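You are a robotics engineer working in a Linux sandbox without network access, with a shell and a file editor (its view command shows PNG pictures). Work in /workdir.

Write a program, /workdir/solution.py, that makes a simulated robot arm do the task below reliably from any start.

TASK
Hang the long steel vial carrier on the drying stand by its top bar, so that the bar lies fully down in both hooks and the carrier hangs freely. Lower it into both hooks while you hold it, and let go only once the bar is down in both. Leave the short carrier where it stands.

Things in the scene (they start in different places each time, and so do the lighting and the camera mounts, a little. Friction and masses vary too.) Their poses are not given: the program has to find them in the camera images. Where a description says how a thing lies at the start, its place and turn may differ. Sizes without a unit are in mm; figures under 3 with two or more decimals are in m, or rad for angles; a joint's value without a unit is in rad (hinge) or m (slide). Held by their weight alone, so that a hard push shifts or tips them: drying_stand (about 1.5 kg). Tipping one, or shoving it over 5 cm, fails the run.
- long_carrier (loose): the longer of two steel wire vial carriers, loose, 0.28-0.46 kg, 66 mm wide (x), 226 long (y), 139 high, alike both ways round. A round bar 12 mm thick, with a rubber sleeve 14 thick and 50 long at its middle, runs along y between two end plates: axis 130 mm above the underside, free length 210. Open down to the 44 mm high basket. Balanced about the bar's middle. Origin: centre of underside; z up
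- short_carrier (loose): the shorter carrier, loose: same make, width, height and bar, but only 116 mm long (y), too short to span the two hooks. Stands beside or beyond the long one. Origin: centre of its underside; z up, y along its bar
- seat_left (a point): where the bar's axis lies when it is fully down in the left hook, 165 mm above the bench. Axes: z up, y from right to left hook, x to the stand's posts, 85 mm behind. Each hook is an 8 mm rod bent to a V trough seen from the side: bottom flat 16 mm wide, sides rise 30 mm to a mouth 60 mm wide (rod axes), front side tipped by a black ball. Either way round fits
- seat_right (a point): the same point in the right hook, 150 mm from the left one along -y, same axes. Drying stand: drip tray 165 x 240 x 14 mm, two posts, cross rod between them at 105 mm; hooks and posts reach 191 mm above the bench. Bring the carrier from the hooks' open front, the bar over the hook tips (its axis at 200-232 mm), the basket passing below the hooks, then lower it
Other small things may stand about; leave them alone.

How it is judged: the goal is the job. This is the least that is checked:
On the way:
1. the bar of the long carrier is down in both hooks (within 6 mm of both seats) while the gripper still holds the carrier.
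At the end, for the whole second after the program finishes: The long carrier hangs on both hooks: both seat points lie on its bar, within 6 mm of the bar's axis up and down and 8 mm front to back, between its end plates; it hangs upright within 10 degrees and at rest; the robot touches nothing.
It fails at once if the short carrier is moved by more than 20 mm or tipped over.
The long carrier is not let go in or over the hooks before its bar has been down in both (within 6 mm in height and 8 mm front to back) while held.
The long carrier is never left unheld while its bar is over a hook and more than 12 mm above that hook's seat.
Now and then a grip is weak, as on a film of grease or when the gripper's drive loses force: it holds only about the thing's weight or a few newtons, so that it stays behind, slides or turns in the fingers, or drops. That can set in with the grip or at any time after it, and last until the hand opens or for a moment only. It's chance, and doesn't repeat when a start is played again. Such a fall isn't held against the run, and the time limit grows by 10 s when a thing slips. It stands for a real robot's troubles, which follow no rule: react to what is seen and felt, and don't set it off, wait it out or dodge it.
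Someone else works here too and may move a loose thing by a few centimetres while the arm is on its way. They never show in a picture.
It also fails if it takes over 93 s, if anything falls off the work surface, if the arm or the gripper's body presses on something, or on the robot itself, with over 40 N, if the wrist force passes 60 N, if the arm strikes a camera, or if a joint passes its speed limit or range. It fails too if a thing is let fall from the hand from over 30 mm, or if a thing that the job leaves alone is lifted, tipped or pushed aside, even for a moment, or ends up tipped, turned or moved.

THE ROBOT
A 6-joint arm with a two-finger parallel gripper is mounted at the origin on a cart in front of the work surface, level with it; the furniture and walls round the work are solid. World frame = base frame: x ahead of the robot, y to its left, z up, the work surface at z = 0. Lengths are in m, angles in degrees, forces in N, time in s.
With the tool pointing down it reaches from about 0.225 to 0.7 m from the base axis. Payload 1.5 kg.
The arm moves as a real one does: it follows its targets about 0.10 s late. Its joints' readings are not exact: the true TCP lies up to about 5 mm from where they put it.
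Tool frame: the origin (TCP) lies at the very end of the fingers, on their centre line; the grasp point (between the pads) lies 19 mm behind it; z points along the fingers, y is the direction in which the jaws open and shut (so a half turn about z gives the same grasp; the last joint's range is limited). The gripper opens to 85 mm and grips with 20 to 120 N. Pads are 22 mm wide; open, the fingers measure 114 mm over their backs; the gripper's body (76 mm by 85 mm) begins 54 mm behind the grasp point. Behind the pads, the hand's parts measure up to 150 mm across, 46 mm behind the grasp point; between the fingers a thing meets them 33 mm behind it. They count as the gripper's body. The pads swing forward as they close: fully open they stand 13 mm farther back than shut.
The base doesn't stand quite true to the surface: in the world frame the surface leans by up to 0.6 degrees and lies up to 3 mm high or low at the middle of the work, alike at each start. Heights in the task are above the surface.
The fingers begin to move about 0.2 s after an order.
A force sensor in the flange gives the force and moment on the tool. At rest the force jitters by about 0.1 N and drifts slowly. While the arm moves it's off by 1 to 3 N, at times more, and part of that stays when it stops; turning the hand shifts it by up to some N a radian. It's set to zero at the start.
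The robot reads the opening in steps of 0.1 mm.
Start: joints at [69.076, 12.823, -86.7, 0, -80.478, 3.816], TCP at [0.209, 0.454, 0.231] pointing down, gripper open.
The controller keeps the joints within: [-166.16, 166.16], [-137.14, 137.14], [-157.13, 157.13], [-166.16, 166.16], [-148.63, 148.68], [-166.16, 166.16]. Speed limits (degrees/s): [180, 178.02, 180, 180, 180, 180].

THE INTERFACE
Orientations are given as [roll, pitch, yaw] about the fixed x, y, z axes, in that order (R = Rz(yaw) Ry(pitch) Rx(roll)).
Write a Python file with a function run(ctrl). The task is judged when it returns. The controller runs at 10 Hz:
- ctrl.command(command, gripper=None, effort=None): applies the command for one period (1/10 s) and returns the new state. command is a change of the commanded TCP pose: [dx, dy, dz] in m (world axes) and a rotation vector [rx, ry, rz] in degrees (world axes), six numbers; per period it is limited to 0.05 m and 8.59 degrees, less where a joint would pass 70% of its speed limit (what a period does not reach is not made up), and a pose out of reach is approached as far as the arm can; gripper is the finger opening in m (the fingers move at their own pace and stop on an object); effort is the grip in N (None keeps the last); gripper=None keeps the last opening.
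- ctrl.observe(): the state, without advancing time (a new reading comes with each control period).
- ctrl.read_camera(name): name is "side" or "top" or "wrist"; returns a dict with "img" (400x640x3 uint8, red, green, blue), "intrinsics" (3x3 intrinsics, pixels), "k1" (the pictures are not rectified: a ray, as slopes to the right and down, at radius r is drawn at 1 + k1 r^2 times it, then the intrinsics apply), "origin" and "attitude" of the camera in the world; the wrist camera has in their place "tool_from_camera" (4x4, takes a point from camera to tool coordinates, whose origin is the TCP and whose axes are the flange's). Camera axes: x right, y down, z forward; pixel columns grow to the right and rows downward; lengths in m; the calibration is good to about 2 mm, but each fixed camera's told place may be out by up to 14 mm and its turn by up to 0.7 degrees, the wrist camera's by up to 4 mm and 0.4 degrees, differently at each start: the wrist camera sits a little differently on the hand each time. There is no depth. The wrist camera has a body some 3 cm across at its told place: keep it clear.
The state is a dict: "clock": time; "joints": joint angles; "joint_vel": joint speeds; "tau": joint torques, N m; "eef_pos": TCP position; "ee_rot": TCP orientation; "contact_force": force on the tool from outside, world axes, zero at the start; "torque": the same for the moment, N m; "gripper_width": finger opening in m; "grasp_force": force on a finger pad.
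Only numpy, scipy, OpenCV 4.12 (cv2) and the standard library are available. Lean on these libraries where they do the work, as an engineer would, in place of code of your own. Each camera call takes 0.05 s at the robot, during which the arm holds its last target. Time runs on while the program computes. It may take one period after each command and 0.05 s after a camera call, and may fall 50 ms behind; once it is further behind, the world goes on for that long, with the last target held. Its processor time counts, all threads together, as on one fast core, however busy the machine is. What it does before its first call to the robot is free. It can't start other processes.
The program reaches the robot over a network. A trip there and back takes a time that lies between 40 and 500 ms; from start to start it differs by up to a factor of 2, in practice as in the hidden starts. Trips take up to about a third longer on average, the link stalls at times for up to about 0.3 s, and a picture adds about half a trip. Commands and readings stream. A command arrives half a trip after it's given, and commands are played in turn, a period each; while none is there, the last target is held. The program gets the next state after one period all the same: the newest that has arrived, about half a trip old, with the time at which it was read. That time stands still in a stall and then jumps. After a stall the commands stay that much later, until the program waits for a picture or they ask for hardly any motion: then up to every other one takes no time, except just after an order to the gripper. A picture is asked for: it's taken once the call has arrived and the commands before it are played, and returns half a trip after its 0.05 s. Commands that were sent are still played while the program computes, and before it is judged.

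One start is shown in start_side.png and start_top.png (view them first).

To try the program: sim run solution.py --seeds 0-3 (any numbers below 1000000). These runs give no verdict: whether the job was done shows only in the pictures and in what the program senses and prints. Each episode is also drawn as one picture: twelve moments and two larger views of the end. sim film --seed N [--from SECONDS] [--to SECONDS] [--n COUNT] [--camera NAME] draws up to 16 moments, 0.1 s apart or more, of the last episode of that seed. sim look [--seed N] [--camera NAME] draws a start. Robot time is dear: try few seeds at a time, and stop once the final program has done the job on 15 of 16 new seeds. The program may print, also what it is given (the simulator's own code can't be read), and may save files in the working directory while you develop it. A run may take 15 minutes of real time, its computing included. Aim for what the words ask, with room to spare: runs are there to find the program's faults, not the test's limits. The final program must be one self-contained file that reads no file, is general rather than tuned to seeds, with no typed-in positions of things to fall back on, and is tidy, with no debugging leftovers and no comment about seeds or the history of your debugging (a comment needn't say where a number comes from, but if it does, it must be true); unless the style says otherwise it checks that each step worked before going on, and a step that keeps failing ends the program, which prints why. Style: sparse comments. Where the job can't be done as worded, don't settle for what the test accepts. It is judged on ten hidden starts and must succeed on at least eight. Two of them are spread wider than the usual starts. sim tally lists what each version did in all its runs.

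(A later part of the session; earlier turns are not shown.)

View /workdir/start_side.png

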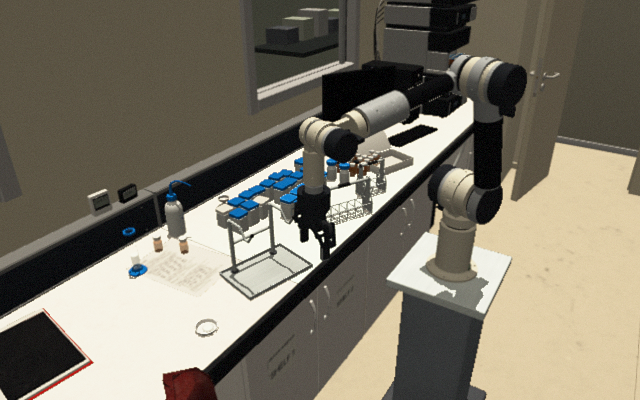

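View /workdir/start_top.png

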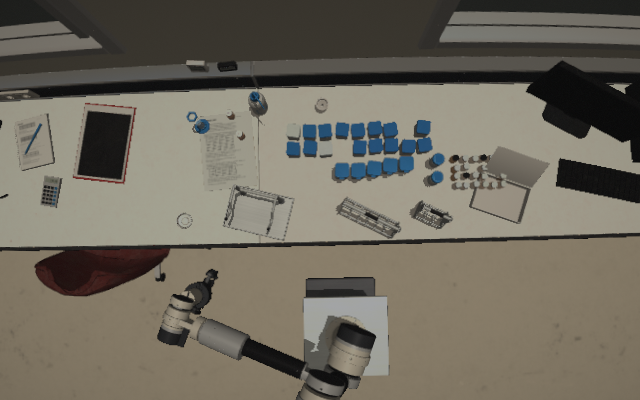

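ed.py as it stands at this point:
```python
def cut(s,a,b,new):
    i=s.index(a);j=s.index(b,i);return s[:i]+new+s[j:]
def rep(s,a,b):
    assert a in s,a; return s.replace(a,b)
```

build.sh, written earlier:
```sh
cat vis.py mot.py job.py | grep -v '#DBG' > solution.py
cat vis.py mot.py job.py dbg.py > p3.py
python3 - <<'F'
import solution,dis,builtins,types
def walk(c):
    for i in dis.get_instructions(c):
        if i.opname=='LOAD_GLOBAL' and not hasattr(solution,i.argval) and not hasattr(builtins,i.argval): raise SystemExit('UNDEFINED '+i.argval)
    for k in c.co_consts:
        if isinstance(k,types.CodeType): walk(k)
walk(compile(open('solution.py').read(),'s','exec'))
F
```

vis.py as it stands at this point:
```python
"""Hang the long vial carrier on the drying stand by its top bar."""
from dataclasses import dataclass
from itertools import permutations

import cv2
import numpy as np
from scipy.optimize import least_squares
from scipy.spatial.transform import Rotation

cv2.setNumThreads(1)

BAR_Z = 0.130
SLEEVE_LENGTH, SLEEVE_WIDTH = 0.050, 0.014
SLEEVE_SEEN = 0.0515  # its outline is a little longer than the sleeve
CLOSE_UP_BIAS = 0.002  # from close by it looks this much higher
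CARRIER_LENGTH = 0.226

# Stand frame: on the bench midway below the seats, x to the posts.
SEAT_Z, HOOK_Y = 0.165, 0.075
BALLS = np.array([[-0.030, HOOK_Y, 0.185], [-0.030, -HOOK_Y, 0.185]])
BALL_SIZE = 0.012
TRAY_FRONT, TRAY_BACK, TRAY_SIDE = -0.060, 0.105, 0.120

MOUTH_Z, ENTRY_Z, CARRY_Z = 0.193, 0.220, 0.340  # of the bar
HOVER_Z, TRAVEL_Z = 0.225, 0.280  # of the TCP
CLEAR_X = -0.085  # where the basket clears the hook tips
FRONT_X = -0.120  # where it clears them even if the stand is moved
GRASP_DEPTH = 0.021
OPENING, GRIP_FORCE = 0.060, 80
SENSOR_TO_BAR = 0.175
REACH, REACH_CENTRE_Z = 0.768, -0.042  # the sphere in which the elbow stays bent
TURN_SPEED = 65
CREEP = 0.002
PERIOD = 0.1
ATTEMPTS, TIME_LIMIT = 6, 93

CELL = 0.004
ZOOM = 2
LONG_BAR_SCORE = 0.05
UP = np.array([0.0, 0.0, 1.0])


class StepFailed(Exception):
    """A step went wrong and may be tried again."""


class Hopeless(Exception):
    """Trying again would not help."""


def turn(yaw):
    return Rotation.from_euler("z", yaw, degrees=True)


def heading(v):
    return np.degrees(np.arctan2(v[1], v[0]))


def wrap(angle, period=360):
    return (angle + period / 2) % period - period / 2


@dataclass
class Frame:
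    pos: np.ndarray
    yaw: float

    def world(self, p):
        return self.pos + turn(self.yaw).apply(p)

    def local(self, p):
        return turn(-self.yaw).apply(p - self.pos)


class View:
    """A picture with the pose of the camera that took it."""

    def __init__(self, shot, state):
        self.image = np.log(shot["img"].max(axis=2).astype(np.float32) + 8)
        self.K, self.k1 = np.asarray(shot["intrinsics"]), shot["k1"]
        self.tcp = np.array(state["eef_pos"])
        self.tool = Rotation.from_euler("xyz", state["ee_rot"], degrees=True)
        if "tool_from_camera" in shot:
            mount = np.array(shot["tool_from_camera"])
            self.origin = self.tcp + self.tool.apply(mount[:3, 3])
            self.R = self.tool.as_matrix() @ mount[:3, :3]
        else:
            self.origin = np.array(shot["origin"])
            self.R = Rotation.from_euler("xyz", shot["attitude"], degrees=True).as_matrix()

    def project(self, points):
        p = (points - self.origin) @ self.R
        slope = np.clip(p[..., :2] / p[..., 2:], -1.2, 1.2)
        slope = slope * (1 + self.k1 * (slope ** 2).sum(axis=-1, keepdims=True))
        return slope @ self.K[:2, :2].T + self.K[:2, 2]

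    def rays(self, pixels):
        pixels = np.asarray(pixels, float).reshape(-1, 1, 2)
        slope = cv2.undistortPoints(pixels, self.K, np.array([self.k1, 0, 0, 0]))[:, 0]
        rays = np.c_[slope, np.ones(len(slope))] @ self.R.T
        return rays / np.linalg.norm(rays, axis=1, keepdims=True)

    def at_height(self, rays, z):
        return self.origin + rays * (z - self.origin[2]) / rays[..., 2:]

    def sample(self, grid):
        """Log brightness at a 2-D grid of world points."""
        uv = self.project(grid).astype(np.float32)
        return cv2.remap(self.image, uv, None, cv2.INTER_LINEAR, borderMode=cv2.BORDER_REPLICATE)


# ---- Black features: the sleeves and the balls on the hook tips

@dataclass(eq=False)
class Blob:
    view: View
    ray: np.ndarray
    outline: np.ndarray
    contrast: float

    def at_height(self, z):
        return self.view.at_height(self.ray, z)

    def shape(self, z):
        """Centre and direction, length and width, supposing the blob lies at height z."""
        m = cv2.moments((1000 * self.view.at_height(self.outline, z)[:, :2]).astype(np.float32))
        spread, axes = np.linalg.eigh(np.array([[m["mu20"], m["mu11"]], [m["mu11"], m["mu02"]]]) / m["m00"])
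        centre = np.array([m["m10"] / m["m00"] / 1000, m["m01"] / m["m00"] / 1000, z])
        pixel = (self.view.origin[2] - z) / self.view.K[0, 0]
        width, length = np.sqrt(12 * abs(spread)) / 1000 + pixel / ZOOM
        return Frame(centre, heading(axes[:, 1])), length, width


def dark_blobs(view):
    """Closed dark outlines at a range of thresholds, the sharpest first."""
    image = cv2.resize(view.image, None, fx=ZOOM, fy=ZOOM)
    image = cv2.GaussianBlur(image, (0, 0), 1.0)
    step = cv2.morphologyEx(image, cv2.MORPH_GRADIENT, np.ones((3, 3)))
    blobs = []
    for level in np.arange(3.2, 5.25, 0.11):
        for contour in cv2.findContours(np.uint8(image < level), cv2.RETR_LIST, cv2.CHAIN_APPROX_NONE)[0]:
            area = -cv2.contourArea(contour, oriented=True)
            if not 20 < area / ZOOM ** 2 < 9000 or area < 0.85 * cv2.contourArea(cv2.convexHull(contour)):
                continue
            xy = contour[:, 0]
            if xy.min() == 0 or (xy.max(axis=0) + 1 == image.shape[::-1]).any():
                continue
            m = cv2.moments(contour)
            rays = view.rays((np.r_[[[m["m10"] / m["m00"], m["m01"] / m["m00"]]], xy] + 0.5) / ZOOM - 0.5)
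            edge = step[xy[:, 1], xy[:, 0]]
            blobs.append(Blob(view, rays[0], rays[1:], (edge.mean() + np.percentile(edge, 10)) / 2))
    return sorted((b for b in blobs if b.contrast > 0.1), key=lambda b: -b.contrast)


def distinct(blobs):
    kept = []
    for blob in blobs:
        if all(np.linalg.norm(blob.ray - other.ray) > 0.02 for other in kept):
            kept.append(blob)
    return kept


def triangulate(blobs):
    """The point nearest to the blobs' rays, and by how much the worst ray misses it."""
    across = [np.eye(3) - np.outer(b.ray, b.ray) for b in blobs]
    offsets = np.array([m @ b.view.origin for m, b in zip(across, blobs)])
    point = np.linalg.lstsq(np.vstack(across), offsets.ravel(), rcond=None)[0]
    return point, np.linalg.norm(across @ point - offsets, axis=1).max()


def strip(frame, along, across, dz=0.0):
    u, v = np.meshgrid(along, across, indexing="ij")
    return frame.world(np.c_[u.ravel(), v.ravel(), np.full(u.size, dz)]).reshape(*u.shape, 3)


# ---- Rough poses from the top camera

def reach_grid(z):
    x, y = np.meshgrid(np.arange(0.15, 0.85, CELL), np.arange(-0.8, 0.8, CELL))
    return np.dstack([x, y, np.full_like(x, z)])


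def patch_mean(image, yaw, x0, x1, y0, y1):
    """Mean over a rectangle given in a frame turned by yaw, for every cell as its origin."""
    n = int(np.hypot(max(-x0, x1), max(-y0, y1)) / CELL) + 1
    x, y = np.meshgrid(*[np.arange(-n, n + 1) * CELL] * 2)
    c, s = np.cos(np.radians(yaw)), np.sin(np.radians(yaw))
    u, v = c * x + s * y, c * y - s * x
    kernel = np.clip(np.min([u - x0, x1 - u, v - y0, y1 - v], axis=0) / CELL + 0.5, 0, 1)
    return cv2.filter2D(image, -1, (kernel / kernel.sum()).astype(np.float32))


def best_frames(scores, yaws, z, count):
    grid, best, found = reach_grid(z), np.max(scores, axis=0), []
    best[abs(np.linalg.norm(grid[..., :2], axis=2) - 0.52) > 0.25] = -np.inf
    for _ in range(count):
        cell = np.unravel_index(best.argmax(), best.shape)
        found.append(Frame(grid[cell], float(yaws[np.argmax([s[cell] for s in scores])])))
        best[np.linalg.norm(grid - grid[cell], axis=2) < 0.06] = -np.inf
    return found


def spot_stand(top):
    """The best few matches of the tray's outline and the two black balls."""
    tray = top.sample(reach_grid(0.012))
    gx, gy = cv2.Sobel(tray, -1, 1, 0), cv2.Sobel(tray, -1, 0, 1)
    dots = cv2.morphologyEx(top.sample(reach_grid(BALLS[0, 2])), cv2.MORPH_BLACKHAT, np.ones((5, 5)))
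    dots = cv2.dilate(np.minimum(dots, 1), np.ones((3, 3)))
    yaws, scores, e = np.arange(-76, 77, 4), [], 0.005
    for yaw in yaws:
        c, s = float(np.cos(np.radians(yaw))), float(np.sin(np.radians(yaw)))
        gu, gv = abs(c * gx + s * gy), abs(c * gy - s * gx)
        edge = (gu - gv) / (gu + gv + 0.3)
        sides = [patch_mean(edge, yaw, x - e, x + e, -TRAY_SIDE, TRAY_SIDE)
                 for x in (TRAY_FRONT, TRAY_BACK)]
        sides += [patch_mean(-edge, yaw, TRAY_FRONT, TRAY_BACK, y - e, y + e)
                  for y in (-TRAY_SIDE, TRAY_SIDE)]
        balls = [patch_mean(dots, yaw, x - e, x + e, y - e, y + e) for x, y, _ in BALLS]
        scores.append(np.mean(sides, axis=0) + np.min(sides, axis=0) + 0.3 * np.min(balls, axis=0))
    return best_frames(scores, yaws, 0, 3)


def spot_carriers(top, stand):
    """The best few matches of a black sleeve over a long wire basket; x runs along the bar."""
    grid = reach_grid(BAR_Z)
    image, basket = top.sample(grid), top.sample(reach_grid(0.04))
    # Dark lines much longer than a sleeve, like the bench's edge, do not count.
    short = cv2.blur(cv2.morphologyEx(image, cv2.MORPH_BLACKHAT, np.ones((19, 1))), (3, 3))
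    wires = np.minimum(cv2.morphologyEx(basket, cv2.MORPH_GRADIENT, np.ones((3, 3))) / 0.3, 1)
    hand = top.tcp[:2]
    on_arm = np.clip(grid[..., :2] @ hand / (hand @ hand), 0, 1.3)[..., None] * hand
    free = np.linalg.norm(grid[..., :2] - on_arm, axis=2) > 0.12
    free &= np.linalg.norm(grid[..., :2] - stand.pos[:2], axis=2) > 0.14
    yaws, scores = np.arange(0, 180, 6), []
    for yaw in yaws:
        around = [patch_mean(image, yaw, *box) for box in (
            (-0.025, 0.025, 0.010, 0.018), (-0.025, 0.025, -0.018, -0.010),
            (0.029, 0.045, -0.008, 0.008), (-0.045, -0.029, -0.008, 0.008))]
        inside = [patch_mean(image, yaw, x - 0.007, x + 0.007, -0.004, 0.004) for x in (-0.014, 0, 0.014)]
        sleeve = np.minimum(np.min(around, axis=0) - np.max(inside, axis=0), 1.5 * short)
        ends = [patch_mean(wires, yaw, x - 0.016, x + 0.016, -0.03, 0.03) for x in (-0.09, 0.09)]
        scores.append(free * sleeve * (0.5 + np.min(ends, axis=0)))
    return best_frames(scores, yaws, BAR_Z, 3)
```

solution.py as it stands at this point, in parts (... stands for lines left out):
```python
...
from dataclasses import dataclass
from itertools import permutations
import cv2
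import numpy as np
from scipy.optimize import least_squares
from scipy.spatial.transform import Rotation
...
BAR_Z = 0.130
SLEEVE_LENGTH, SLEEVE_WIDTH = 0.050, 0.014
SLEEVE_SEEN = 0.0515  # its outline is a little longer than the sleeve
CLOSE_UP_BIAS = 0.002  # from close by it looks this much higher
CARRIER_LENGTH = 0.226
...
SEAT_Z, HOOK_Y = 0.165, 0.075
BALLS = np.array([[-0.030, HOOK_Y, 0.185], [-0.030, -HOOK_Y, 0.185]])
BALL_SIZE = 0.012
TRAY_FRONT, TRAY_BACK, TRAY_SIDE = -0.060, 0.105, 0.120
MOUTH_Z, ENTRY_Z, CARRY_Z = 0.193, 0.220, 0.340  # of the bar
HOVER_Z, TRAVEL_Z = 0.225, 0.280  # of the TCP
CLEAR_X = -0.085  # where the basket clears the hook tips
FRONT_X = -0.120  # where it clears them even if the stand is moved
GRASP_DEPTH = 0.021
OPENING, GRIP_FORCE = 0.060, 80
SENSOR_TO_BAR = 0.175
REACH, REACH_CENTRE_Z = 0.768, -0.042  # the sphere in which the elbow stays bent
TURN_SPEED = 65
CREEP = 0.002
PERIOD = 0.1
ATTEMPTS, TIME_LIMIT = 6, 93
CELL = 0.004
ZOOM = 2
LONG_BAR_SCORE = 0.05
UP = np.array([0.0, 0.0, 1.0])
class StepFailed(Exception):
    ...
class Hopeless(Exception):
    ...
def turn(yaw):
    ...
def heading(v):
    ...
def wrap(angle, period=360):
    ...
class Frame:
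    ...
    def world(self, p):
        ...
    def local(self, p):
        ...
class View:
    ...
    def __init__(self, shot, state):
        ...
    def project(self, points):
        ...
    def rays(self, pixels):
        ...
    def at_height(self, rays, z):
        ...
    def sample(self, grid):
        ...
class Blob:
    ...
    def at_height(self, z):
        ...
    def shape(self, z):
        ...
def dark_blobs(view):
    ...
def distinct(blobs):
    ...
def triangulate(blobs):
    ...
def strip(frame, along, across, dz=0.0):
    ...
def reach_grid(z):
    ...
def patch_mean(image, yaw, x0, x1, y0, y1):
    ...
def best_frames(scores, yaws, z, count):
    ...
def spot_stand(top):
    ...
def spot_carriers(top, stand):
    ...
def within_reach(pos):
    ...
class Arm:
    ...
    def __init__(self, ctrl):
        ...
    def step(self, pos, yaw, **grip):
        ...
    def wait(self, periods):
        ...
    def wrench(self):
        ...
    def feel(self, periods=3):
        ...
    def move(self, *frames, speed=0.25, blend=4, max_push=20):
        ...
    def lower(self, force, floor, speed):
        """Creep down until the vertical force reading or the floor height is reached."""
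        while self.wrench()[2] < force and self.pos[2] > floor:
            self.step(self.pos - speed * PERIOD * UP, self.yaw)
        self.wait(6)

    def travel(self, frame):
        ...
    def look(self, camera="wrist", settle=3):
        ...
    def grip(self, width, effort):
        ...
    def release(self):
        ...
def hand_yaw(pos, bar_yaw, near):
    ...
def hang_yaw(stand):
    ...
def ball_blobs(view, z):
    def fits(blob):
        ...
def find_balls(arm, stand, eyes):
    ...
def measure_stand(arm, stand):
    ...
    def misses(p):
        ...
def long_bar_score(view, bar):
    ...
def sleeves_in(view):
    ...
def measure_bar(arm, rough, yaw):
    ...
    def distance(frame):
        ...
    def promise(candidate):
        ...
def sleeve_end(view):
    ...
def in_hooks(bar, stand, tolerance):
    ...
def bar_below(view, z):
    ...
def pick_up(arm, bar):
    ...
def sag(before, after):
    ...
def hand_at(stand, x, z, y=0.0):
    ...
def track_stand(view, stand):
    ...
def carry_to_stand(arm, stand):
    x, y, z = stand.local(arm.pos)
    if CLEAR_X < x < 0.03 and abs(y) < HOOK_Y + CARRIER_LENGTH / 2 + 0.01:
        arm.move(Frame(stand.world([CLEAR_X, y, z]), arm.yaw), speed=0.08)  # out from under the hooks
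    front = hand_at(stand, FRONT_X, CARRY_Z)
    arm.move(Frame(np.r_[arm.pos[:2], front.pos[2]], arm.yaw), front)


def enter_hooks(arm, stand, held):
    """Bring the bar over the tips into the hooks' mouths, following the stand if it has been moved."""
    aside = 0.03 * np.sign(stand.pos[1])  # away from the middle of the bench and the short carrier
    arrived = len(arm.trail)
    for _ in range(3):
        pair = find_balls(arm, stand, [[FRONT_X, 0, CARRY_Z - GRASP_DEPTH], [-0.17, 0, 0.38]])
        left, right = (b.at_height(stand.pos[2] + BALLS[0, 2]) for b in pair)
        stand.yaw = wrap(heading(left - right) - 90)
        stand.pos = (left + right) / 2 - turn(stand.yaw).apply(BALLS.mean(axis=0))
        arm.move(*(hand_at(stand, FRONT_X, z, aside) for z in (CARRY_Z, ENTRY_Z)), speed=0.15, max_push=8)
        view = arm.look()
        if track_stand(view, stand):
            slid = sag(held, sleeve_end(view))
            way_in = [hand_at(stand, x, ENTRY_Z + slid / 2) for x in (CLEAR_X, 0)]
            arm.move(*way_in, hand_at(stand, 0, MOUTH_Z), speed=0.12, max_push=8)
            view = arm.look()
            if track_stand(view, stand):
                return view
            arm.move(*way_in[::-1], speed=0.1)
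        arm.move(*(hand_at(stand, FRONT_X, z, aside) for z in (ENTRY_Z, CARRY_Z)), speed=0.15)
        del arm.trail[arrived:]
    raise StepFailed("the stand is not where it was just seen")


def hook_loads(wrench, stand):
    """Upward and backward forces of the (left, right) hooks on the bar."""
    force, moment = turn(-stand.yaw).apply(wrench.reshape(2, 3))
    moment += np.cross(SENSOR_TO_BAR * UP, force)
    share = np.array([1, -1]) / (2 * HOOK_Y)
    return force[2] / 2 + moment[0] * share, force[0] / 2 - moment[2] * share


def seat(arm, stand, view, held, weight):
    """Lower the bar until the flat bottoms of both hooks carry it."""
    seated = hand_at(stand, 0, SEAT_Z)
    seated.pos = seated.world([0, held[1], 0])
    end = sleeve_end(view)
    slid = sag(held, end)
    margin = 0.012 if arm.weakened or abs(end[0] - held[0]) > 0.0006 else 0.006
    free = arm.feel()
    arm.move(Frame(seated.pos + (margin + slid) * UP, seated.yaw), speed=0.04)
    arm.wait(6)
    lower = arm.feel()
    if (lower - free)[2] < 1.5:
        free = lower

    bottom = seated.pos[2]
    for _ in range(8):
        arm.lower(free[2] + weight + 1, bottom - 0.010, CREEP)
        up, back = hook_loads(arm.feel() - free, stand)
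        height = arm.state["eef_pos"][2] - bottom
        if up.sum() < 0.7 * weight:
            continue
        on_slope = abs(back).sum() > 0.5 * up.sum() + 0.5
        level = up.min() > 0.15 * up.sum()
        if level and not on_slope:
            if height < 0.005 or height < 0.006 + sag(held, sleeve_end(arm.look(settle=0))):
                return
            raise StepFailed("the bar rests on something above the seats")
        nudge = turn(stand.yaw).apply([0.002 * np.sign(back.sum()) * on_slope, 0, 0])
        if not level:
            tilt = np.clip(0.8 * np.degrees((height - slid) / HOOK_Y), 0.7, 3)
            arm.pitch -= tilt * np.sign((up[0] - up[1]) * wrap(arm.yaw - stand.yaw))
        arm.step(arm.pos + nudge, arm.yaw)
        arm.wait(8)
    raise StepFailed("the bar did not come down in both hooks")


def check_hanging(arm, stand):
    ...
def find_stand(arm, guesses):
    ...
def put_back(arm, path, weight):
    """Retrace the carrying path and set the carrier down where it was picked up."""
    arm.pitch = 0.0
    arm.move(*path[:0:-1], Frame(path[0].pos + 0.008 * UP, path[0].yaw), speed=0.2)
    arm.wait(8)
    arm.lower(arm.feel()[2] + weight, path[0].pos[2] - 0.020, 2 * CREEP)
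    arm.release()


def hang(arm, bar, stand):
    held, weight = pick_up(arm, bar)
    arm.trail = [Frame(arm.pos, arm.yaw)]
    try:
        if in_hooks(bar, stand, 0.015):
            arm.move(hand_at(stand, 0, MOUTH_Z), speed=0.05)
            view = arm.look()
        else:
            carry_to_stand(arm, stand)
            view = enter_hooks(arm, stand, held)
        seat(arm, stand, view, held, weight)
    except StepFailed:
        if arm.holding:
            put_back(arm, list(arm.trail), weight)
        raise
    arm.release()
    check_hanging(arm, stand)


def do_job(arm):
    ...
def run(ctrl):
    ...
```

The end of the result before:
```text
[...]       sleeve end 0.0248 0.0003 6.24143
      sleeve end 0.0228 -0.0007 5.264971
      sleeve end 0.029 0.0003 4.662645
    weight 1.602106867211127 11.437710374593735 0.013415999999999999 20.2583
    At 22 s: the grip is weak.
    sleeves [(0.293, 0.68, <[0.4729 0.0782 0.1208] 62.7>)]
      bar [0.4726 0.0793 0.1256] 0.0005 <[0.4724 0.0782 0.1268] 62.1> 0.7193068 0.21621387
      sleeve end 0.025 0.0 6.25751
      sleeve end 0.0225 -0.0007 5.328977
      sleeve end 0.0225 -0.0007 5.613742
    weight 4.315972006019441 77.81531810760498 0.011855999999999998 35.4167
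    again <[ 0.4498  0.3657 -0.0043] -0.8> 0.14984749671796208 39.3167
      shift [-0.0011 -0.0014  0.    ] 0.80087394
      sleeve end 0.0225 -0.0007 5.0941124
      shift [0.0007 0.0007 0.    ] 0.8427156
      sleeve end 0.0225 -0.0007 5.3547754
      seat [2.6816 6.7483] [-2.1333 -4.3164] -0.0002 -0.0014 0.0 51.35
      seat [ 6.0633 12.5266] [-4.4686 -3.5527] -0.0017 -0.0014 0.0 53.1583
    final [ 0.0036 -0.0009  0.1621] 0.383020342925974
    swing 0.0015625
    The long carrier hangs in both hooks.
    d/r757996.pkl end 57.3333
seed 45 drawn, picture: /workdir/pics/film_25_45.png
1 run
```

```bash
cd /workdir; python3 - <<'E'
from ed import *
s=open('job.py').read()
s=cut(s,'def seat','    for _ in range(8)','''def seat(arm, stand, held, weight):
    """Lower the bar until the flat bottoms of both hooks carry it."""
    mouth = hand_at(stand, 0, MOUTH_Z)
    bottom = hand_at(stand, 0, SEAT_Z).pos[2]
    free = arm.feel()
    arm.move(Frame(mouth.world([0, held[1], 0]), mouth.yaw), speed=0.03)
    # Readings come late, so go slowly all the way: the bar may have slid down or dropped in.
    arm.lower(free[2] + weight + 1, bottom + 0.005, 2 * CREEP)
''')
s=rep(s,'''bottom - 0.010, CREEP)
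''','''bottom - 0.010, CREEP)
        arm.wait(6)
''')
s=rep(s,'2 * CREEP)\n    arm.release()','2 * CREEP)\n    arm.wait(4)\n    arm.release()')
s=rep(s,'''        if level and not on_slope:
            if height < 0.005 or height < 0.006 + sag(held, sleeve_end(arm.look(settle=0))):
''','''        if height > 0.004:
            height -= sag(held, sleeve_end(arm.look(settle=0)))
        if level and not on_slope:
            if height < 0.005:
''')
s=rep(s,'(height - slid) / HOOK_Y','height / HOOK_Y')
s=rep(s,'''            view = arm.look()
            if track_stand(view, stand):
                return view
''','''            if track_stand(arm.look(), stand):
                return
''')
s=rep(s,'speed=0.05)\n            view = arm.look()','speed=0.05)\n            arm.wait(8)')
s=rep(s,'view = enter_hooks','enter_hooks');s=rep(s,'stand, view, held','stand, held')
open('job.py','w').write(s)
s=open('mot.py').read()
s=rep(s,'self.yaw)\n        self.wait(6)\n','self.yaw)\n')
open('mot.py','w').write(s)
E
sed -i 's/= 0.193, /= 0.194, /' vis.py; sh build.sh && (cat p3.py inj.py | sed "s/n=0, done/n=1, done/; s/p\[2\] < .175/p[2] < .177/"; echo "MODE='mouth'") > i_mouth.py && sim run i_mouth.py --seeds 44 | grep -v -E 'stereo|pairs'; sed -n '/^# ---- The arm/,$p' solution.py
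```

```text
seed 44: ran (29.77 s, 1.43 s of it while the program computed)
  peaks (forces smoothed over 0.04 s; joint_speed as a share of its limit): {'wrist_N': 6.99, 'joint_speed': 0.41}
  printed:
    stand <[ 0.4763  0.3719 -0.0014] 3.3> 0.0 [0.88, 0.93]
    stand <[ 0.4768  0.3721 -0.0016] 3.2> 0.68 [0.92, 1.0]
    sleeves [(0.381, 0.78, <[ 0.4609 -0.2465  0.1253] 64.7>)]
      bar [ 0.4605 -0.244   0.133 ] 0.0 <[ 0.4599 -0.2451  0.1318] 64.3> 0.78638446 0.4890466
      near <[ 0.4595 -0.246   0.1315] 64.2> 0.0009616449702479271
      sleeve end 0.024 0.0 7.244273
      sleeve end 0.025 -0.003 7.211568
      sleeve end 0.0253 -0.003 7.297191
    weight 5.580190339109443 77.88862824440002 0.011543999999999999 16.8417
    again <[ 0.4774  0.3724 -0.0016] 3.3> 0.15073731072432425 21.675
      shift [ 0.0005 -0.0001  0.    ] 0.9629741
      sleeve end 0.0253 -0.003 7.2437763
      shift [-0.0008  0.0008  0.    ] 0.9653896
    INJECT 26.7
    At 28 s: the carrier slipped out of the fingers.
    Giving up: the fingers did not open.
    d/r891673.pkl end 28.1583
seed 44 drawn, picture: /workdir/pics/film_26_44.png
1 run
# ---- The arm

def within_reach(pos):
    radius = np.sqrt(REACH ** 2 - (pos[2] - REACH_CENTRE_Z) ** 2)
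    return np.r_[pos[:2] * min(1, radius / np.hypot(*pos[:2])), pos[2]]


class Arm:
    """Keeps the commanded pose (the hand points down) and watches the grip."""

    def __init__(self, ctrl):
        self.ctrl = ctrl
        self.state = ctrl.observe()
        self.pos = np.array(self.state["eef_pos"])
        self.yaw = self.state["ee_rot"][2]
        self.pitch = 0.0
        self.rot = Rotation.from_euler("xyz", self.state["ee_rot"], degrees=True)
        self.holding = self.weakened = False
        self.trail = []

    def step(self, pos, yaw, **grip):
        rot = Rotation.from_euler("xyz", [180, self.pitch, yaw], degrees=True)
        change = np.r_[pos - self.pos, (rot * self.rot.inv()).as_rotvec(degrees=True)]
        self.state = self.ctrl.command(change, **grip)
        self.pos, self.yaw, self.rot = np.array(pos), yaw, rot
        self.weakened |= self.holding and self.state["grasp_force"] < 0.8 * GRIP_FORCE
        if self.holding and self.state["gripper_width"] < 0.009:
            self.holding = False
            raise StepFailed("the carrier slipped out of the fingers")

    def wait(self, periods):
        for _ in range(periods):
            self.step(self.pos, self.yaw)

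    def wrench(self):
        return np.r_[self.state["contact_force"], self.state["torque"]]

    def feel(self, periods=3):
        readings = []
        for _ in range(periods):
            self.wait(1)
            readings.append(self.wrench())
        return np.mean(readings, axis=0)

    def move(self, *frames, speed=0.25, blend=4, max_push=20):
        """Pass through the frames with rounded corners; back off if something pushes up."""
        knots = np.array([np.r_[within_reach(f.pos), f.yaw] for f in (self, *frames)])
        legs = np.diff(knots, axis=0)
        seconds = np.maximum(np.linalg.norm(legs[:, :3], axis=1) / speed, abs(legs[:, 3]) / TURN_SPEED)
        times = np.r_[0, np.cumsum(seconds + 1e-6)] / PERIOD
        ticks = np.arange(2 - blend, np.ceil(times[-1]) + blend)
        path = np.array([np.convolve(np.interp(ticks, times, k), np.ones(blend) / blend, "valid")
                         for k in knots.T]).T
        start = self.wrench()[2]
        for i, point in enumerate(path):
            self.step(point[:3], point[3])
            if self.wrench()[2] - start > max_push:
                for back in path[i::-1][:10]:
                    self.step(back[:3], back[3])
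                raise StepFailed("the hand ran into something")
        self.trail += frames

    def lower(self, force, floor, speed):
        """Creep down until the vertical force reading or the floor height is reached."""
        while self.wrench()[2] < force and self.pos[2] > floor:
            self.step(self.pos - speed * PERIOD * UP, self.yaw)

    def travel(self, frame):
        """Move, first raising the hand clear of everything on the bench."""
        self.move(Frame(np.r_[self.pos[:2], max(self.pos[2], TRAVEL_Z)], self.yaw), frame, speed=0.3)

    def look(self, camera="wrist", settle=3):
        self.wait(settle)
        for _ in range(3):
            shot = self.ctrl.read_camera(camera)
            self.state = self.ctrl.observe()
            if np.abs(self.state["joint_vel"]).max() < 2:
                break
        view = View(shot, self.state)
        # The controller drops whatever part of a command it cannot reach.
        if np.linalg.norm(view.tcp - self.pos) > 0.004 or (view.tool * self.rot.inv()).magnitude() > 0.015:
            self.pos, self.rot = view.tcp, view.tool
        return view

    def grip(self, width, effort):
        """Move the fingers and return the opening at which they stop."""
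        seen = [(self.state["clock"], self.state["gripper_width"])]
        self.step(self.pos, self.yaw, gripper=width, effort=effort)
        for _ in range(30):
            self.wait(1)
            now, opening = self.state["clock"], self.state["gripper_width"]
            earlier = [w for t, w in seen if t < now - 0.15]
            stopped = earlier and abs(opening - earlier[-1]) < 0.0003 and abs(opening - seen[0][1]) > 0.003
            if stopped or abs(opening - width) < 0.002:
                break
            seen.append((now, opening))
        return opening

    def release(self):
        self.holding = False
        if self.grip(OPENING, GRIP_FORCE) < OPENING - 0.015:
            raise StepFailed("the fingers did not open")


def hand_yaw(pos, bar_yaw, near):
    """Of the hand yaws along the bar that the last joint allows, the closest to near."""
    options = [yaw for yaw in wrap(bar_yaw, 180) + np.array([-180, 0, 180])
               if abs(heading(pos) - yaw) < 140]
    return min(options, key=lambda yaw: abs(yaw - near))


def hang_yaw(stand):
    return hand_yaw(stand.pos, stand.yaw + 90, stand.yaw + 90)


# ---- Exact poses from the wrist camera

def ball_blobs(view, z):
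    def fits(blob):
        _, length, width = blob.shape(z)
        return width > 0.65 * BALL_SIZE and length < min(1.25 * BALL_SIZE, 1.45 * width)

    return distinct(filter(fits, dark_blobs(view)))[:8]


def find_balls(arm, stand, eyes):
    """The left and the right ball, from the first viewpoint (stand frame) that shows both."""
    expected = stand.world(BALLS)
    yaw = hang_yaw(stand)
    for eye in eyes:
        arm.travel(Frame(stand.world(eye) + turn(yaw).apply([-0.015, 0, 0]), yaw))
        pairs = []
        for pair in permutations(ball_blobs(arm.look(), expected[0, 2]), 2):
            points = np.array([b.at_height(expected[0, 2]) for b in pair])
            if (abs(np.linalg.norm(points[0] - points[1]) - 2 * HOOK_Y) < 0.009
                    and np.linalg.norm(points - expected, axis=1).max() < 0.07):
                pairs.append(pair)
        if pairs:
            return max(pairs, key=lambda pair: pair[0].contrast * pair[1].contrast)
    raise StepFailed("the hook tips were not seen")


def measure_stand(arm, stand):
    """Fit the stand's pose to its two balls, seen from two places."""
    pairs = []

    def misses(p):
        balls = Frame(p[:3], p[3]).world(BALLS)
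        return 1000 * np.ravel([np.cross(ball - b.view.origin, b.ray)
                                for pair in pairs for ball, b in zip(balls, pair)])

    for eyes in ([[-0.16, 0, 0.37], [-0.14, 0, 0.42]], [[-0.05, 0, 0.30], [-0.08, 0, 0.34]]):
        pairs.append(find_balls(arm, stand, eyes))
        fit = least_squares(misses, np.r_[stand.pos, stand.yaw], x_scale="jac")
        stand = Frame(fit.x[:3], fit.x[3])
    if abs(fit.fun).max() > 3 or abs(stand.pos[2]) > 0.018:
        raise StepFailed("the two views of the stand disagree")
    return stand


def long_bar_score(view, bar):
    """How clearly the bar's edges run on, at both ends, beyond the short carrier's length."""
    scores = []
    for end in (-1, 1):
        best = 0
        for skew in np.arange(-3, 3.1, 0.75):
            grid = strip(Frame(bar.pos, bar.yaw + skew), end * np.arange(0.064, 0.100, 0.001),
                         np.linspace(-0.008, 0.008, 17))
            image = view.sample(grid)
            edge = np.percentile(abs(image[:, 2:] - image[:, :-2]), 40, axis=0)
            best = max(best, np.sqrt(edge[:3].max() * edge[-3:].max()))
        scores.append(best)
    return min(scores)


def sleeves_in(view):
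    """Sleeve-shaped blobs, each with its frame at the height that its length suggests."""
    found = {}
    for blob in dark_blobs(view):
        z = view.origin[2] - (view.origin[2] - BAR_Z) * SLEEVE_SEEN / blob.shape(BAR_Z)[1]
        if -0.02 < z < 0.23:
            frame, _, width = blob.shape(z)
            if abs(width / SLEEVE_WIDTH - 1) < 0.22:
                found[blob] = frame
    return [(blob, found[blob]) for blob in distinct(found)]


def measure_bar(arm, rough, yaw):
    """Find the long carrier's sleeve in two views; the hand ends above it, lined up with the bar."""
    def distance(frame):
        return np.linalg.norm((frame.pos - rough.pos)[:2])

    def promise(candidate):
        blob, frame = candidate
        return blob.contrast * (long_bar_score(blob.view, frame) + 0.03) / (distance(frame) + 0.1)

    for inward in (0.08, -0.06, 0.11):
        yaw = hand_yaw(rough.pos, rough.yaw, yaw)
        above = Frame(np.r_[rough.pos[:2], 0.35], yaw)
        base_side = np.sign(above.local(np.zeros(3))[1])
        arm.travel(Frame(above.world([-0.01, inward * base_side, 0]), yaw))
        seen = [s for s in sleeves_in(arm.look()) if distance(s[1]) < 0.15]
        if not seen:
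            continue
        first, rough = max(seen, key=promise)
        if abs(wrap(rough.yaw - yaw, 180)) > 14:
            continue
        yaw += wrap(rough.yaw - yaw, 180)
        arm.move(Frame(np.r_[rough.pos[:2], max(rough.pos[2] + 0.09, HOVER_Z)], yaw))
        for second, bar in sleeves_in(arm.look()):
            point, miss = triangulate([first, second])
            if miss < 0.003 and abs(point[2] - bar.pos[2]) < 0.025:
                if long_bar_score(second.view, bar) < LONG_BAR_SCORE:
                    raise StepFailed("this is not the long carrier")
                return Frame(bar.pos, yaw + wrap(bar.yaw - yaw, 180))
    raise StepFailed("no carrier was found at this place")


def sleeve_end(view):
    """Where the sleeve's visible end lies in the hand (tool x, y), if it is at the grasp depth."""
    x, y = np.arange(0.008, 0.055, 0.00025), np.arange(-0.022, 0.022, 0.00025)
    grid = np.stack([*np.meshgrid(x, y, indexing="ij"), np.full((len(x), len(y)), -GRASP_DEPTH)], axis=-1)
    image = view.sample(view.tcp + grid @ view.tool.as_matrix().T)
    half = round(SLEEVE_WIDTH / 2 / 0.00025)
    across, along = cv2.blur(image, (40, 3)), cv2.blur(image, (3, 12))
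    end = np.roll(across, -3, 0) - np.roll(across, 3, 0)
    side = np.roll(np.roll(along, -3, 1) - np.roll(along, 3, 1), 8, 0)
    score = (2 * end + np.roll(side, -half, 1) - np.roll(side, half, 1))[14:-4, half + 4:-half - 4]
    i, j = np.unravel_index(score.argmax(), score.shape)
    if score.max() < 1.0:
        raise StepFailed("the sleeve is not between the fingers")
    return np.array([x[i + 14], y[j + half + 4]])


# ---- The job

def in_hooks(bar, stand, tolerance):
    x, y, z = stand.local(bar.pos)
    skew = HOOK_Y * np.radians(wrap(bar.yaw - stand.yaw - 90, 180))
    return abs(x) + abs(skew) < tolerance and abs(y) < 0.03 and abs(z - SEAT_Z) < 0.012


def bar_below(view, z):
    """The sleeve close under the hand, at about height z."""
    for blob, frame in sleeves_in(view):
        if abs(frame.pos[2] - z) < 0.012 and np.linalg.norm((frame.pos - view.tcp)[:2]) < 0.06:
            return blob.shape(frame.pos[2] - CLOSE_UP_BIAS)[0]
    raise StepFailed("the sleeve is not under the hand")


def pick_up(arm, bar):
    """Grip the sleeve and lift it a little. Returns the sleeve's place in the hand and the weight."""
    for _ in range(3):
        arm.move(Frame(bar.pos + 0.02 * UP, bar.yaw), speed=0.15)
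        seen = bar_below(arm.look(), bar.pos[2])
        moved = np.linalg.norm(seen.pos - bar.pos)
        bar = Frame(seen.pos, bar.yaw + wrap(seen.yaw - bar.yaw, 180))
        if moved < 0.008:
            break
    grasp = Frame(bar.pos - GRASP_DEPTH * UP, bar.yaw)
    arm.move(grasp, speed=0.08, max_push=8)
    if abs(sleeve_end(arm.look()) - [SLEEVE_LENGTH / 2, 0]).max() > 0.006:
        raise StepFailed("the sleeve is not centred between the fingers")
    empty = arm.feel()
    if not 0.009 < arm.grip(0, GRIP_FORCE) < 0.017:
        raise StepFailed("the fingers did not close on the sleeve")
    gripped = sleeve_end(arm.look(settle=0))
    arm.holding, arm.weakened = True, False
    arm.move(Frame(grasp.pos + 0.015 * UP, grasp.yaw), speed=0.08)
    lifted = sleeve_end(arm.look())
    weight = (empty - arm.feel())[2]
    if weight < 1.5 or abs(lifted[0] - gripped[0]) > 0.0011 or arm.weakened:
        arm.move(Frame(grasp.pos + min(sag(gripped, lifted), 0.015) * UP, grasp.yaw), speed=0.04)
        arm.wait(2)
        arm.release()
        raise StepFailed("the grip is weak")
    return lifted, weight


def sag(before, after):
    """How far the bar has slid down the pads, from the shift of the sleeve's end in the picture."""
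    return float(np.clip(3 * (after[0] - before[0]), 0, GRASP_DEPTH))


def hand_at(stand, x, z, y=0.0):
    """The hand's frame that puts the bar's middle at this point of the stand's frame."""
    return Frame(stand.world([x, y, z - GRASP_DEPTH]), hang_yaw(stand))


def track_stand(view, stand):
    """Shift the stand's pose to fit the ball in view; false if the ball is far off or unseen."""
    balls = stand.world(BALLS)
    for blob in ball_blobs(view, balls[0, 2]):
        shift = min(blob.at_height(balls[0, 2]) - balls, key=np.linalg.norm)
        if np.linalg.norm(shift) < 0.05:
            stand.pos = stand.pos + shift
            return np.linalg.norm(shift) < 0.006
    return False


def carry_to_stand(arm, stand):
    x, y, z = stand.local(arm.pos)
    if CLEAR_X < x < 0.03 and abs(y) < HOOK_Y + CARRIER_LENGTH / 2 + 0.01:
        arm.move(Frame(stand.world([CLEAR_X, y, z]), arm.yaw), speed=0.08)  # out from under the hooks
    front = hand_at(stand, FRONT_X, CARRY_Z)
    arm.move(Frame(np.r_[arm.pos[:2], front.pos[2]], arm.yaw), front)


def enter_hooks(arm, stand, held):
    """Bring the bar over the tips into the hooks' mouths, following the stand if it has been moved."""
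    aside = 0.03 * np.sign(stand.pos[1])  # away from the middle of the bench and the short carrier
    arrived = len(arm.trail)
    for _ in range(3):
        pair = find_balls(arm, stand, [[FRONT_X, 0, CARRY_Z - GRASP_DEPTH], [-0.17, 0, 0.38]])
        left, right = (b.at_height(stand.pos[2] + BALLS[0, 2]) for b in pair)
        stand.yaw = wrap(heading(left - right) - 90)
        stand.pos = (left + right) / 2 - turn(stand.yaw).apply(BALLS.mean(axis=0))
        arm.move(*(hand_at(stand, FRONT_X, z, aside) for z in (CARRY_Z, ENTRY_Z)), speed=0.15, max_push=8)
        view = arm.look()
        if track_stand(view, stand):
            slid = sag(held, sleeve_end(view))
            way_in = [hand_at(stand, x, ENTRY_Z + slid / 2) for x in (CLEAR_X, 0)]
            arm.move(*way_in, hand_at(stand, 0, MOUTH_Z), speed=0.12, max_push=8)
            if track_stand(arm.look(), stand):
                return
            arm.move(*way_in[::-1], speed=0.1)
        arm.move(*(hand_at(stand, FRONT_X, z, aside) for z in (ENTRY_Z, CARRY_Z)), speed=0.15)
        del arm.trail[arrived:]
    raise StepFailed("the stand is not where it was just seen")


def hook_loads(wrench, stand):
    """Upward and backward forces of the (left, right) hooks on the bar."""
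    force, moment = turn(-stand.yaw).apply(wrench.reshape(2, 3))
    moment += np.cross(SENSOR_TO_BAR * UP, force)
    share = np.array([1, -1]) / (2 * HOOK_Y)
    return force[2] / 2 + moment[0] * share, force[0] / 2 - moment[2] * share


def seat(arm, stand, held, weight):
    """Lower the bar until the flat bottoms of both hooks carry it."""
    mouth = hand_at(stand, 0, MOUTH_Z)
    bottom = hand_at(stand, 0, SEAT_Z).pos[2]
    free = arm.feel()
    arm.move(Frame(mouth.world([0, held[1], 0]), mouth.yaw), speed=0.03)
    # Readings come late, so go slowly all the way: the bar may have slid down or dropped in.
    arm.lower(free[2] + weight + 1, bottom + 0.005, 2 * CREEP)
    for _ in range(8):
        arm.lower(free[2] + weight + 1, bottom - 0.010, CREEP)
        arm.wait(6)
        up, back = hook_loads(arm.feel() - free, stand)
        height = arm.state["eef_pos"][2] - bottom
        if up.sum() < 0.7 * weight:
            continue
        on_slope = abs(back).sum() > 0.5 * up.sum() + 0.5
        level = up.min() > 0.15 * up.sum()
        if height > 0.004:
            height -= sag(held, sleeve_end(arm.look(settle=0)))
        if level and not on_slope:
            if height < 0.005:
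                return
            raise StepFailed("the bar rests on something above the seats")
        nudge = turn(stand.yaw).apply([0.002 * np.sign(back.sum()) * on_slope, 0, 0])
        if not level:
            tilt = np.clip(0.8 * np.degrees(height / HOOK_Y), 0.7, 3)
            arm.pitch -= tilt * np.sign((up[0] - up[1]) * wrap(arm.yaw - stand.yaw))
        arm.step(arm.pos + nudge, arm.yaw)
        arm.wait(8)
    raise StepFailed("the bar did not come down in both hooks")


def check_hanging(arm, stand):
    arm.pitch = 0.0
    arm.move(Frame(arm.pos + 0.11 * UP, arm.yaw), speed=0.15)
    view = arm.look()
    bar = bar_below(view, stand.pos[2] + SEAT_Z)
    if not in_hooks(bar, stand, 0.008):
        raise StepFailed("the carrier does not hang in both hooks")
    basket = strip(bar, np.arange(-0.06, 0.1, 0.001), np.arange(-0.04, 0.04, 0.001), -0.086)
    while arm.state["clock"] < TIME_LIMIT - 4:
        before, view = view, arm.look(settle=1)
        change = cv2.blur(view.sample(basket) - before.sample(basket), (3, 3))
        if np.mean(abs(change) > 0.15) < 0.02:
            return
    print("The carrier was not seen to come to rest.")


def find_stand(arm, guesses):
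    for guess in guesses:
        try:
            return measure_stand(arm, guess)
        except StepFailed as why:
            print(f"Looking for the stand: {why}.")
    raise StepFailed("the drying stand was not found")


def put_back(arm, path, weight):
    """Retrace the carrying path and set the carrier down where it was picked up."""
    arm.pitch = 0.0
    arm.move(*path[:0:-1], Frame(path[0].pos + 0.008 * UP, path[0].yaw), speed=0.2)
    arm.wait(8)
    arm.lower(arm.feel()[2] + weight, path[0].pos[2] - 0.020, 2 * CREEP)
    arm.wait(4)
    arm.release()


def hang(arm, bar, stand):
    held, weight = pick_up(arm, bar)
    arm.trail = [Frame(arm.pos, arm.yaw)]
    try:
        if in_hooks(bar, stand, 0.015):
            arm.move(hand_at(stand, 0, MOUTH_Z), speed=0.05)
            arm.wait(8)
        else:
            carry_to_stand(arm, stand)
            enter_hooks(arm, stand, held)
        seat(arm, stand, held, weight)
    except StepFailed:
        if arm.holding:
            put_back(arm, list(arm.trail), weight)
        raise
    arm.release()
    check_hanging(arm, stand)


def do_job(arm):
    home = Frame(arm.pos + 0.08 * UP, arm.yaw)
    top = arm.look("top", settle=0)
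    arm.step(arm.pos, arm.yaw, gripper=OPENING)
    stand = find_stand(arm, spot_stand(top))
    guesses = spot_carriers(top, stand)
    for _ in range(ATTEMPTS):
        bar = None
        try:
            bar = measure_bar(arm, guesses.pop(0), hang_yaw(stand))
            if bar.pos[2] < stand.pos[2] + BAR_Z - 0.035:
                raise Hopeless("the carrier has fallen on its side")
            return hang(arm, bar, stand)
        except StepFailed as why:
            print(f"At {arm.state['clock']:.0f} s: {why}.")
            if arm.holding or arm.state["clock"] > TIME_LIMIT - 12:
                raise
        if bar:
            here = Frame(np.array(arm.state["eef_pos"]), arm.state["ee_rot"][2])
            guesses = [here]
            arm.release()
            arm.pitch = 0.0
            if np.linalg.norm((here.pos - stand.pos)[:2]) < 0.27:
                stand = find_stand(arm, [stand, stand])
        elif not guesses:
            arm.travel(home)
            guesses = spot_carriers(arm.look("top"), stand)
    raise StepFailed("too many attempts failed")


def run(ctrl):
    try:
        do_job(Arm(ctrl))
        print("The long carrier hangs in both hooks.")
    except (StepFailed, Hopeless) as why:
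        print(f"Giving up: {why}.")
```

```bash
cd /workdir; python3 - <<'E'
from ed import *
s=open('mot.py').read()
s=cut(s,'    def grip(','    def release','''    def grip(self, width):
        """Move the fingers and return the opening at which they stop."""
        self.step(self.pos, self.yaw, gripper=width, effort=GRIP_FORCE)
        for _ in range(25):
            self.wait(1)
            arrived = abs(self.state["gripper_width"] - width) < 0.004
            if arrived or (width == 0 and self.state["grasp_force"] > 0.8 * GRIP_FORCE):
                break
        return self.state["gripper_width"]

''').replace('self.grip(OPENING, GRIP_FORCE)','self.grip(OPENING)')
open('mot.py','w').write(s)
s=open('job.py').read()
s=rep(s,'arm.grip(0, GRIP_FORCE)','arm.grip(0)');s=rep(s,'return lifted, weight','return lifted, np.clip(weight, *WEIGHT_RANGE)')
open('job.py','w').write(s)
s=open('vis.py').read()
s=rep(s,'CARRIER_LENGTH = 0.226\n','CARRIER_LENGTH = 0.226\nWEIGHT_RANGE = 2.7, 4.5\n');s=rep(s,'SCORE = 0.05','SCORE = 0.08')
open('vis.py','w').write(s)
E
sh build.sh && (cat p3.py inj.py | sed "s/n=0, done/n=1, done/; s/p\[2\] < .175/p[2] < .177/"; echo "MODE='mouth'") > i_mouth.py && sim run i_mouth.py --seeds 44 | grep -v -E 'stereo|pairs'; sim run p3.py --seeds 7-9 | grep -v -E 'stereo|pairs|sleeve end'
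```

```text
seed 44: ran (60.07 s, 2.26 s of it while the program computed)
  peaks (forces smoothed over 0.04 s; joint_speed as a share of its limit): {'wrist_N': 8.61, 'joint_speed': 0.41}
  printed:
    stand <[ 0.4764  0.3715 -0.0018] 3.3> 0.0 [0.89, 0.89]
    stand <[ 0.4768  0.3719 -0.0017] 3.2> 0.85 [0.94, 1.0]
    sleeves [(0.379, 0.8, <[ 0.4608 -0.246   0.127 ] 64.7>)]
      bar [ 0.4604 -0.244   0.1331] 0.0001 <[ 0.4599 -0.2451  0.1318] 64.4> 0.8277321 0.4891211
      near <[ 0.4595 -0.2459  0.1317] 64.3> 0.0009330763559731123
      sleeve end 0.0248 0.0 7.2281303
      sleeve end 0.0248 -0.003 7.134948
      sleeve end 0.0248 -0.003 7.329253
    weight 4.763202364583429 77.91831493377686 0.011543999999999999 17.1583
    again <[ 0.4774  0.3724 -0.0017] 3.3> 0.15078593196756707 21.9833
      shift [ 0.0002 -0.0003  0.    ] 0.96946394
      sleeve end 0.0248 -0.003 7.2118998
      shift [-0.0004  0.0008  0.    ] 0.9439578
    INJECT 27.1417
    At 28 s: the carrier slipped out of the fingers.
    stand <[ 0.4755  0.3722 -0.0005] 3.3> 0.0 [0.82, 0.63]
    stand <[ 0.4767  0.3722 -0.0018] 3.2> 0.72 [0.86, 0.85]
    sleeves [(0.195, 0.71, <[0.4755 0.372  0.1579] 93.6>)]
      bar [0.4749 0.3729 0.1606] 0.0001 <[0.475  0.3724 0.1624] 93.0> 0.7574937 0.23146874
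      near <[0.4751 0.3718 0.1629] 92.9> 0.0007507936247738932
      sleeve end 0.025 0.0 6.304191
      sleeve end 0.0253 -0.003 6.6033072
      sleeve end 0.0253 -0.003 6.500823
    weight 4.6943720904880974 77.87978053092957 0.011543999999999999 42.6917
      seat [6.7648 5.9922] [-0.9934 -0.8583] 0.0003 -0.0016 0.0 55.1
    final [ 0.0002 -0.0003  0.1617] 0.20246425263027845
    swing 0.002734375
    The long carrier hangs in both hooks.
    d/r891673.pkl end 58.5667
seed 44 drawn, picture: /workdir/pics/film_27_44.png
1 run
seed 7: ran (48.27 s, 2.27 s of it while the program computed)
  peaks (forces smoothed over 0.04 s; joint_speed as a share of its limit): {'wrist_N': 10.07, 'joint_speed': 0.39}
  printed:
    stand <[ 0.5742  0.3903 -0.0044] 10.9> 0.0 [0.81, 0.83]
    stand <[ 0.574   0.3905 -0.0036] 11.0> 0.4 [0.85, 0.92]
    sleeves [(0.309, 0.73, <[ 0.4211 -0.3327  0.1259] 99.3>)]
      bar [ 0.4202 -0.3352  0.1302] 0.001 <[ 0.4199 -0.3351  0.1294] 99.4> 0.66836774 0.37740976
      near <[ 0.4192 -0.3353  0.1304] -80.6> 0.0012011012038768759
    weight 4.500612585019314 77.85379886627197 0.011647999999999999 20.1167
    again <[ 0.5742  0.3908 -0.0036] 11.0> 0.15030376246695978 25.3417
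      shift [-0.0004 -0.0005  0.    ] 0.7488793
      shift [-0.      0.0001  0.    ] 0.91939706
      seat [7.4704 5.8913] [-1.3109 -1.0286] -0.0001 -0.002 0.0 41.85
    final [0.0006 0.0018 0.1639] 0.21915242232502408
    swing 0.025546875
    swing 0.01109375
    The long carrier hangs in both hooks.
    d/r795445.pkl end 46.7833
seed 8: ran (66.02 s, 2.4 s of it while the program computed)
  peaks (forces smoothed over 0.04 s; joint_speed as a share of its limit): {'wrist_N': 8.58, 'joint_speed': 0.39}; upsets: ['drying_stand was moved 16 mm at 39.3 s']
  printed:
    stand <[ 0.4688  0.3762 -0.0031] 4.0> 0.0 [0.88, 0.95]
    stand <[ 0.469   0.3765 -0.0031] 3.9> 0.57 [0.83, 1.0]
    sleeves [(0.316, 0.79, <[ 0.4616 -0.1062  0.1243] 83.8>)]
      bar [ 0.46   -0.1045  0.1325] 0.0001 <[ 0.4598 -0.1064  0.1293] 83.6> 0.82304555 0.3292789
      near <[ 0.4596 -0.108   0.129 ] 83.6> 0.0016554176458351499
    weight 1.968712178030356 17.408257126808167 0.013104 17.6
    At 19 s: the grip is weak.
    sleeves [(0.335, 0.77, <[ 0.4592 -0.1063  0.1235] 84.0>)]
      bar [ 0.4583 -0.105   0.1289] 0.0002 <[ 0.4583 -0.1061  0.1291] 83.6> 0.810362 0.35311228
      near <[ 0.4577 -0.1076  0.129 ] 83.6> 0.0016099479690692181
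    weight 3.4837815874380897 77.87362217903137 0.011647999999999999 30.6167
    again <[ 0.4695  0.3765 -0.0031] 3.9> 0.1504294603203271 35.0167
      shift [-0.0007 -0.001   0.    ] 0.8227726
      shift [0.0091 0.0144 0.    ] 0.74725246
    again <[ 0.4781  0.3896 -0.0031] 4.0> 0.15036156727340408 44.45
      shift [ 0.     -0.0008  0.    ] 0.82671165
      shift [-0.0004  0.0009  0.    ] 0.98173547
      seat [6.605  4.7786] [-1.3461 -1.1735] -0.0004 -0.0022 0.0 60.7333
    final [0.0005 0.     0.1611] 0.1609249700780424
    swing 0.00890625
    The long carrier hangs in both hooks.
    d/r597693.pkl end 64.5667
seed 9: stopped at 93.01 s: out of time (93.01 s, 2.52 s of it while the program computed)
  peaks (forces smoothed over 0.04 s; joint_speed as a share of its limit): {'wrist_N': 19.56, 'joint_speed': 0.5}; upsets: ['drying_stand was moved 22 mm at 25.7 s']
  printed:
    stand <[ 0.4732  0.4052 -0.0037] 34.8> 0.0 [0.4, 0.23]
    stand <[ 0.4735  0.4053 -0.0032] 34.9> 0.67 [0.33, 0.21]
    sleeves [(0.265, 0.36, <[ 0.4964 -0.0066  0.1209] 54.9>)]
      bar [ 0.4963 -0.005   0.1276] 0.0006 <[ 0.4958 -0.0062  0.1286] 54.3> 0.34588015 0.29191944
      near <[ 0.4948 -0.008   0.1275] 54.4> 0.0022896948102389004
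    weight 4.24032993416844 77.83974409103394 0.011751999999999999 17.4333
    again <[ 0.473   0.405  -0.0032] 34.8> 0.15016667580645185 21.3917
      shift [ 0.0018 -0.0004  0.    ] 0.39802593
      shift [-0.0205 -0.0119  0.    ] 0.41850862
    again <[ 0.4548  0.3945 -0.0032] 34.8> 0.15064126299971853 30.9333
      shift [ 0.0011 -0.0009  0.    ] 0.36073005
    again <[ 0.4547  0.3945 -0.0032] 34.8> 0.15062256194741575 40.5
      shift [ 0.0012 -0.0007  0.    ] 0.36895168
    At 61 s: the stand is not where it was just seen.
    sleeves [(0.285, 0.36, <[ 0.4982 -0.0058  0.1212] 54.7>)]
      bar [ 0.4976 -0.0041  0.1303] 0.001 <[ 0.4966 -0.0065  0.1279] 54.2> 0.33794707 0.29510906
      near <[ 0.4958 -0.0078  0.1277] 54.4> 0.0015233687584451927
    weight 4.9765642248448465 77.84436106681824 0.011751999999999999 72.2333
    again <[ 0.4541  0.3945 -0.0032] 34.8> 0.1502564906891174 76.125
      shift [ 0.0019 -0.0007  0.    ] 0.39442173
    again <[ 0.4548  0.3946 -0.0032] 34.8> 0.15064371170224553 85.7917
      shift [ 0.0011 -0.0008  0.    ] 0.3561541
seed 7 drawn, picture: /workdir/pics/film_30_7.png
seed 8 drawn, picture: /workdir/pics/film_30_8.png
seed 9 drawn, picture: /workdir/pics/film_30_9.png
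3 run
```

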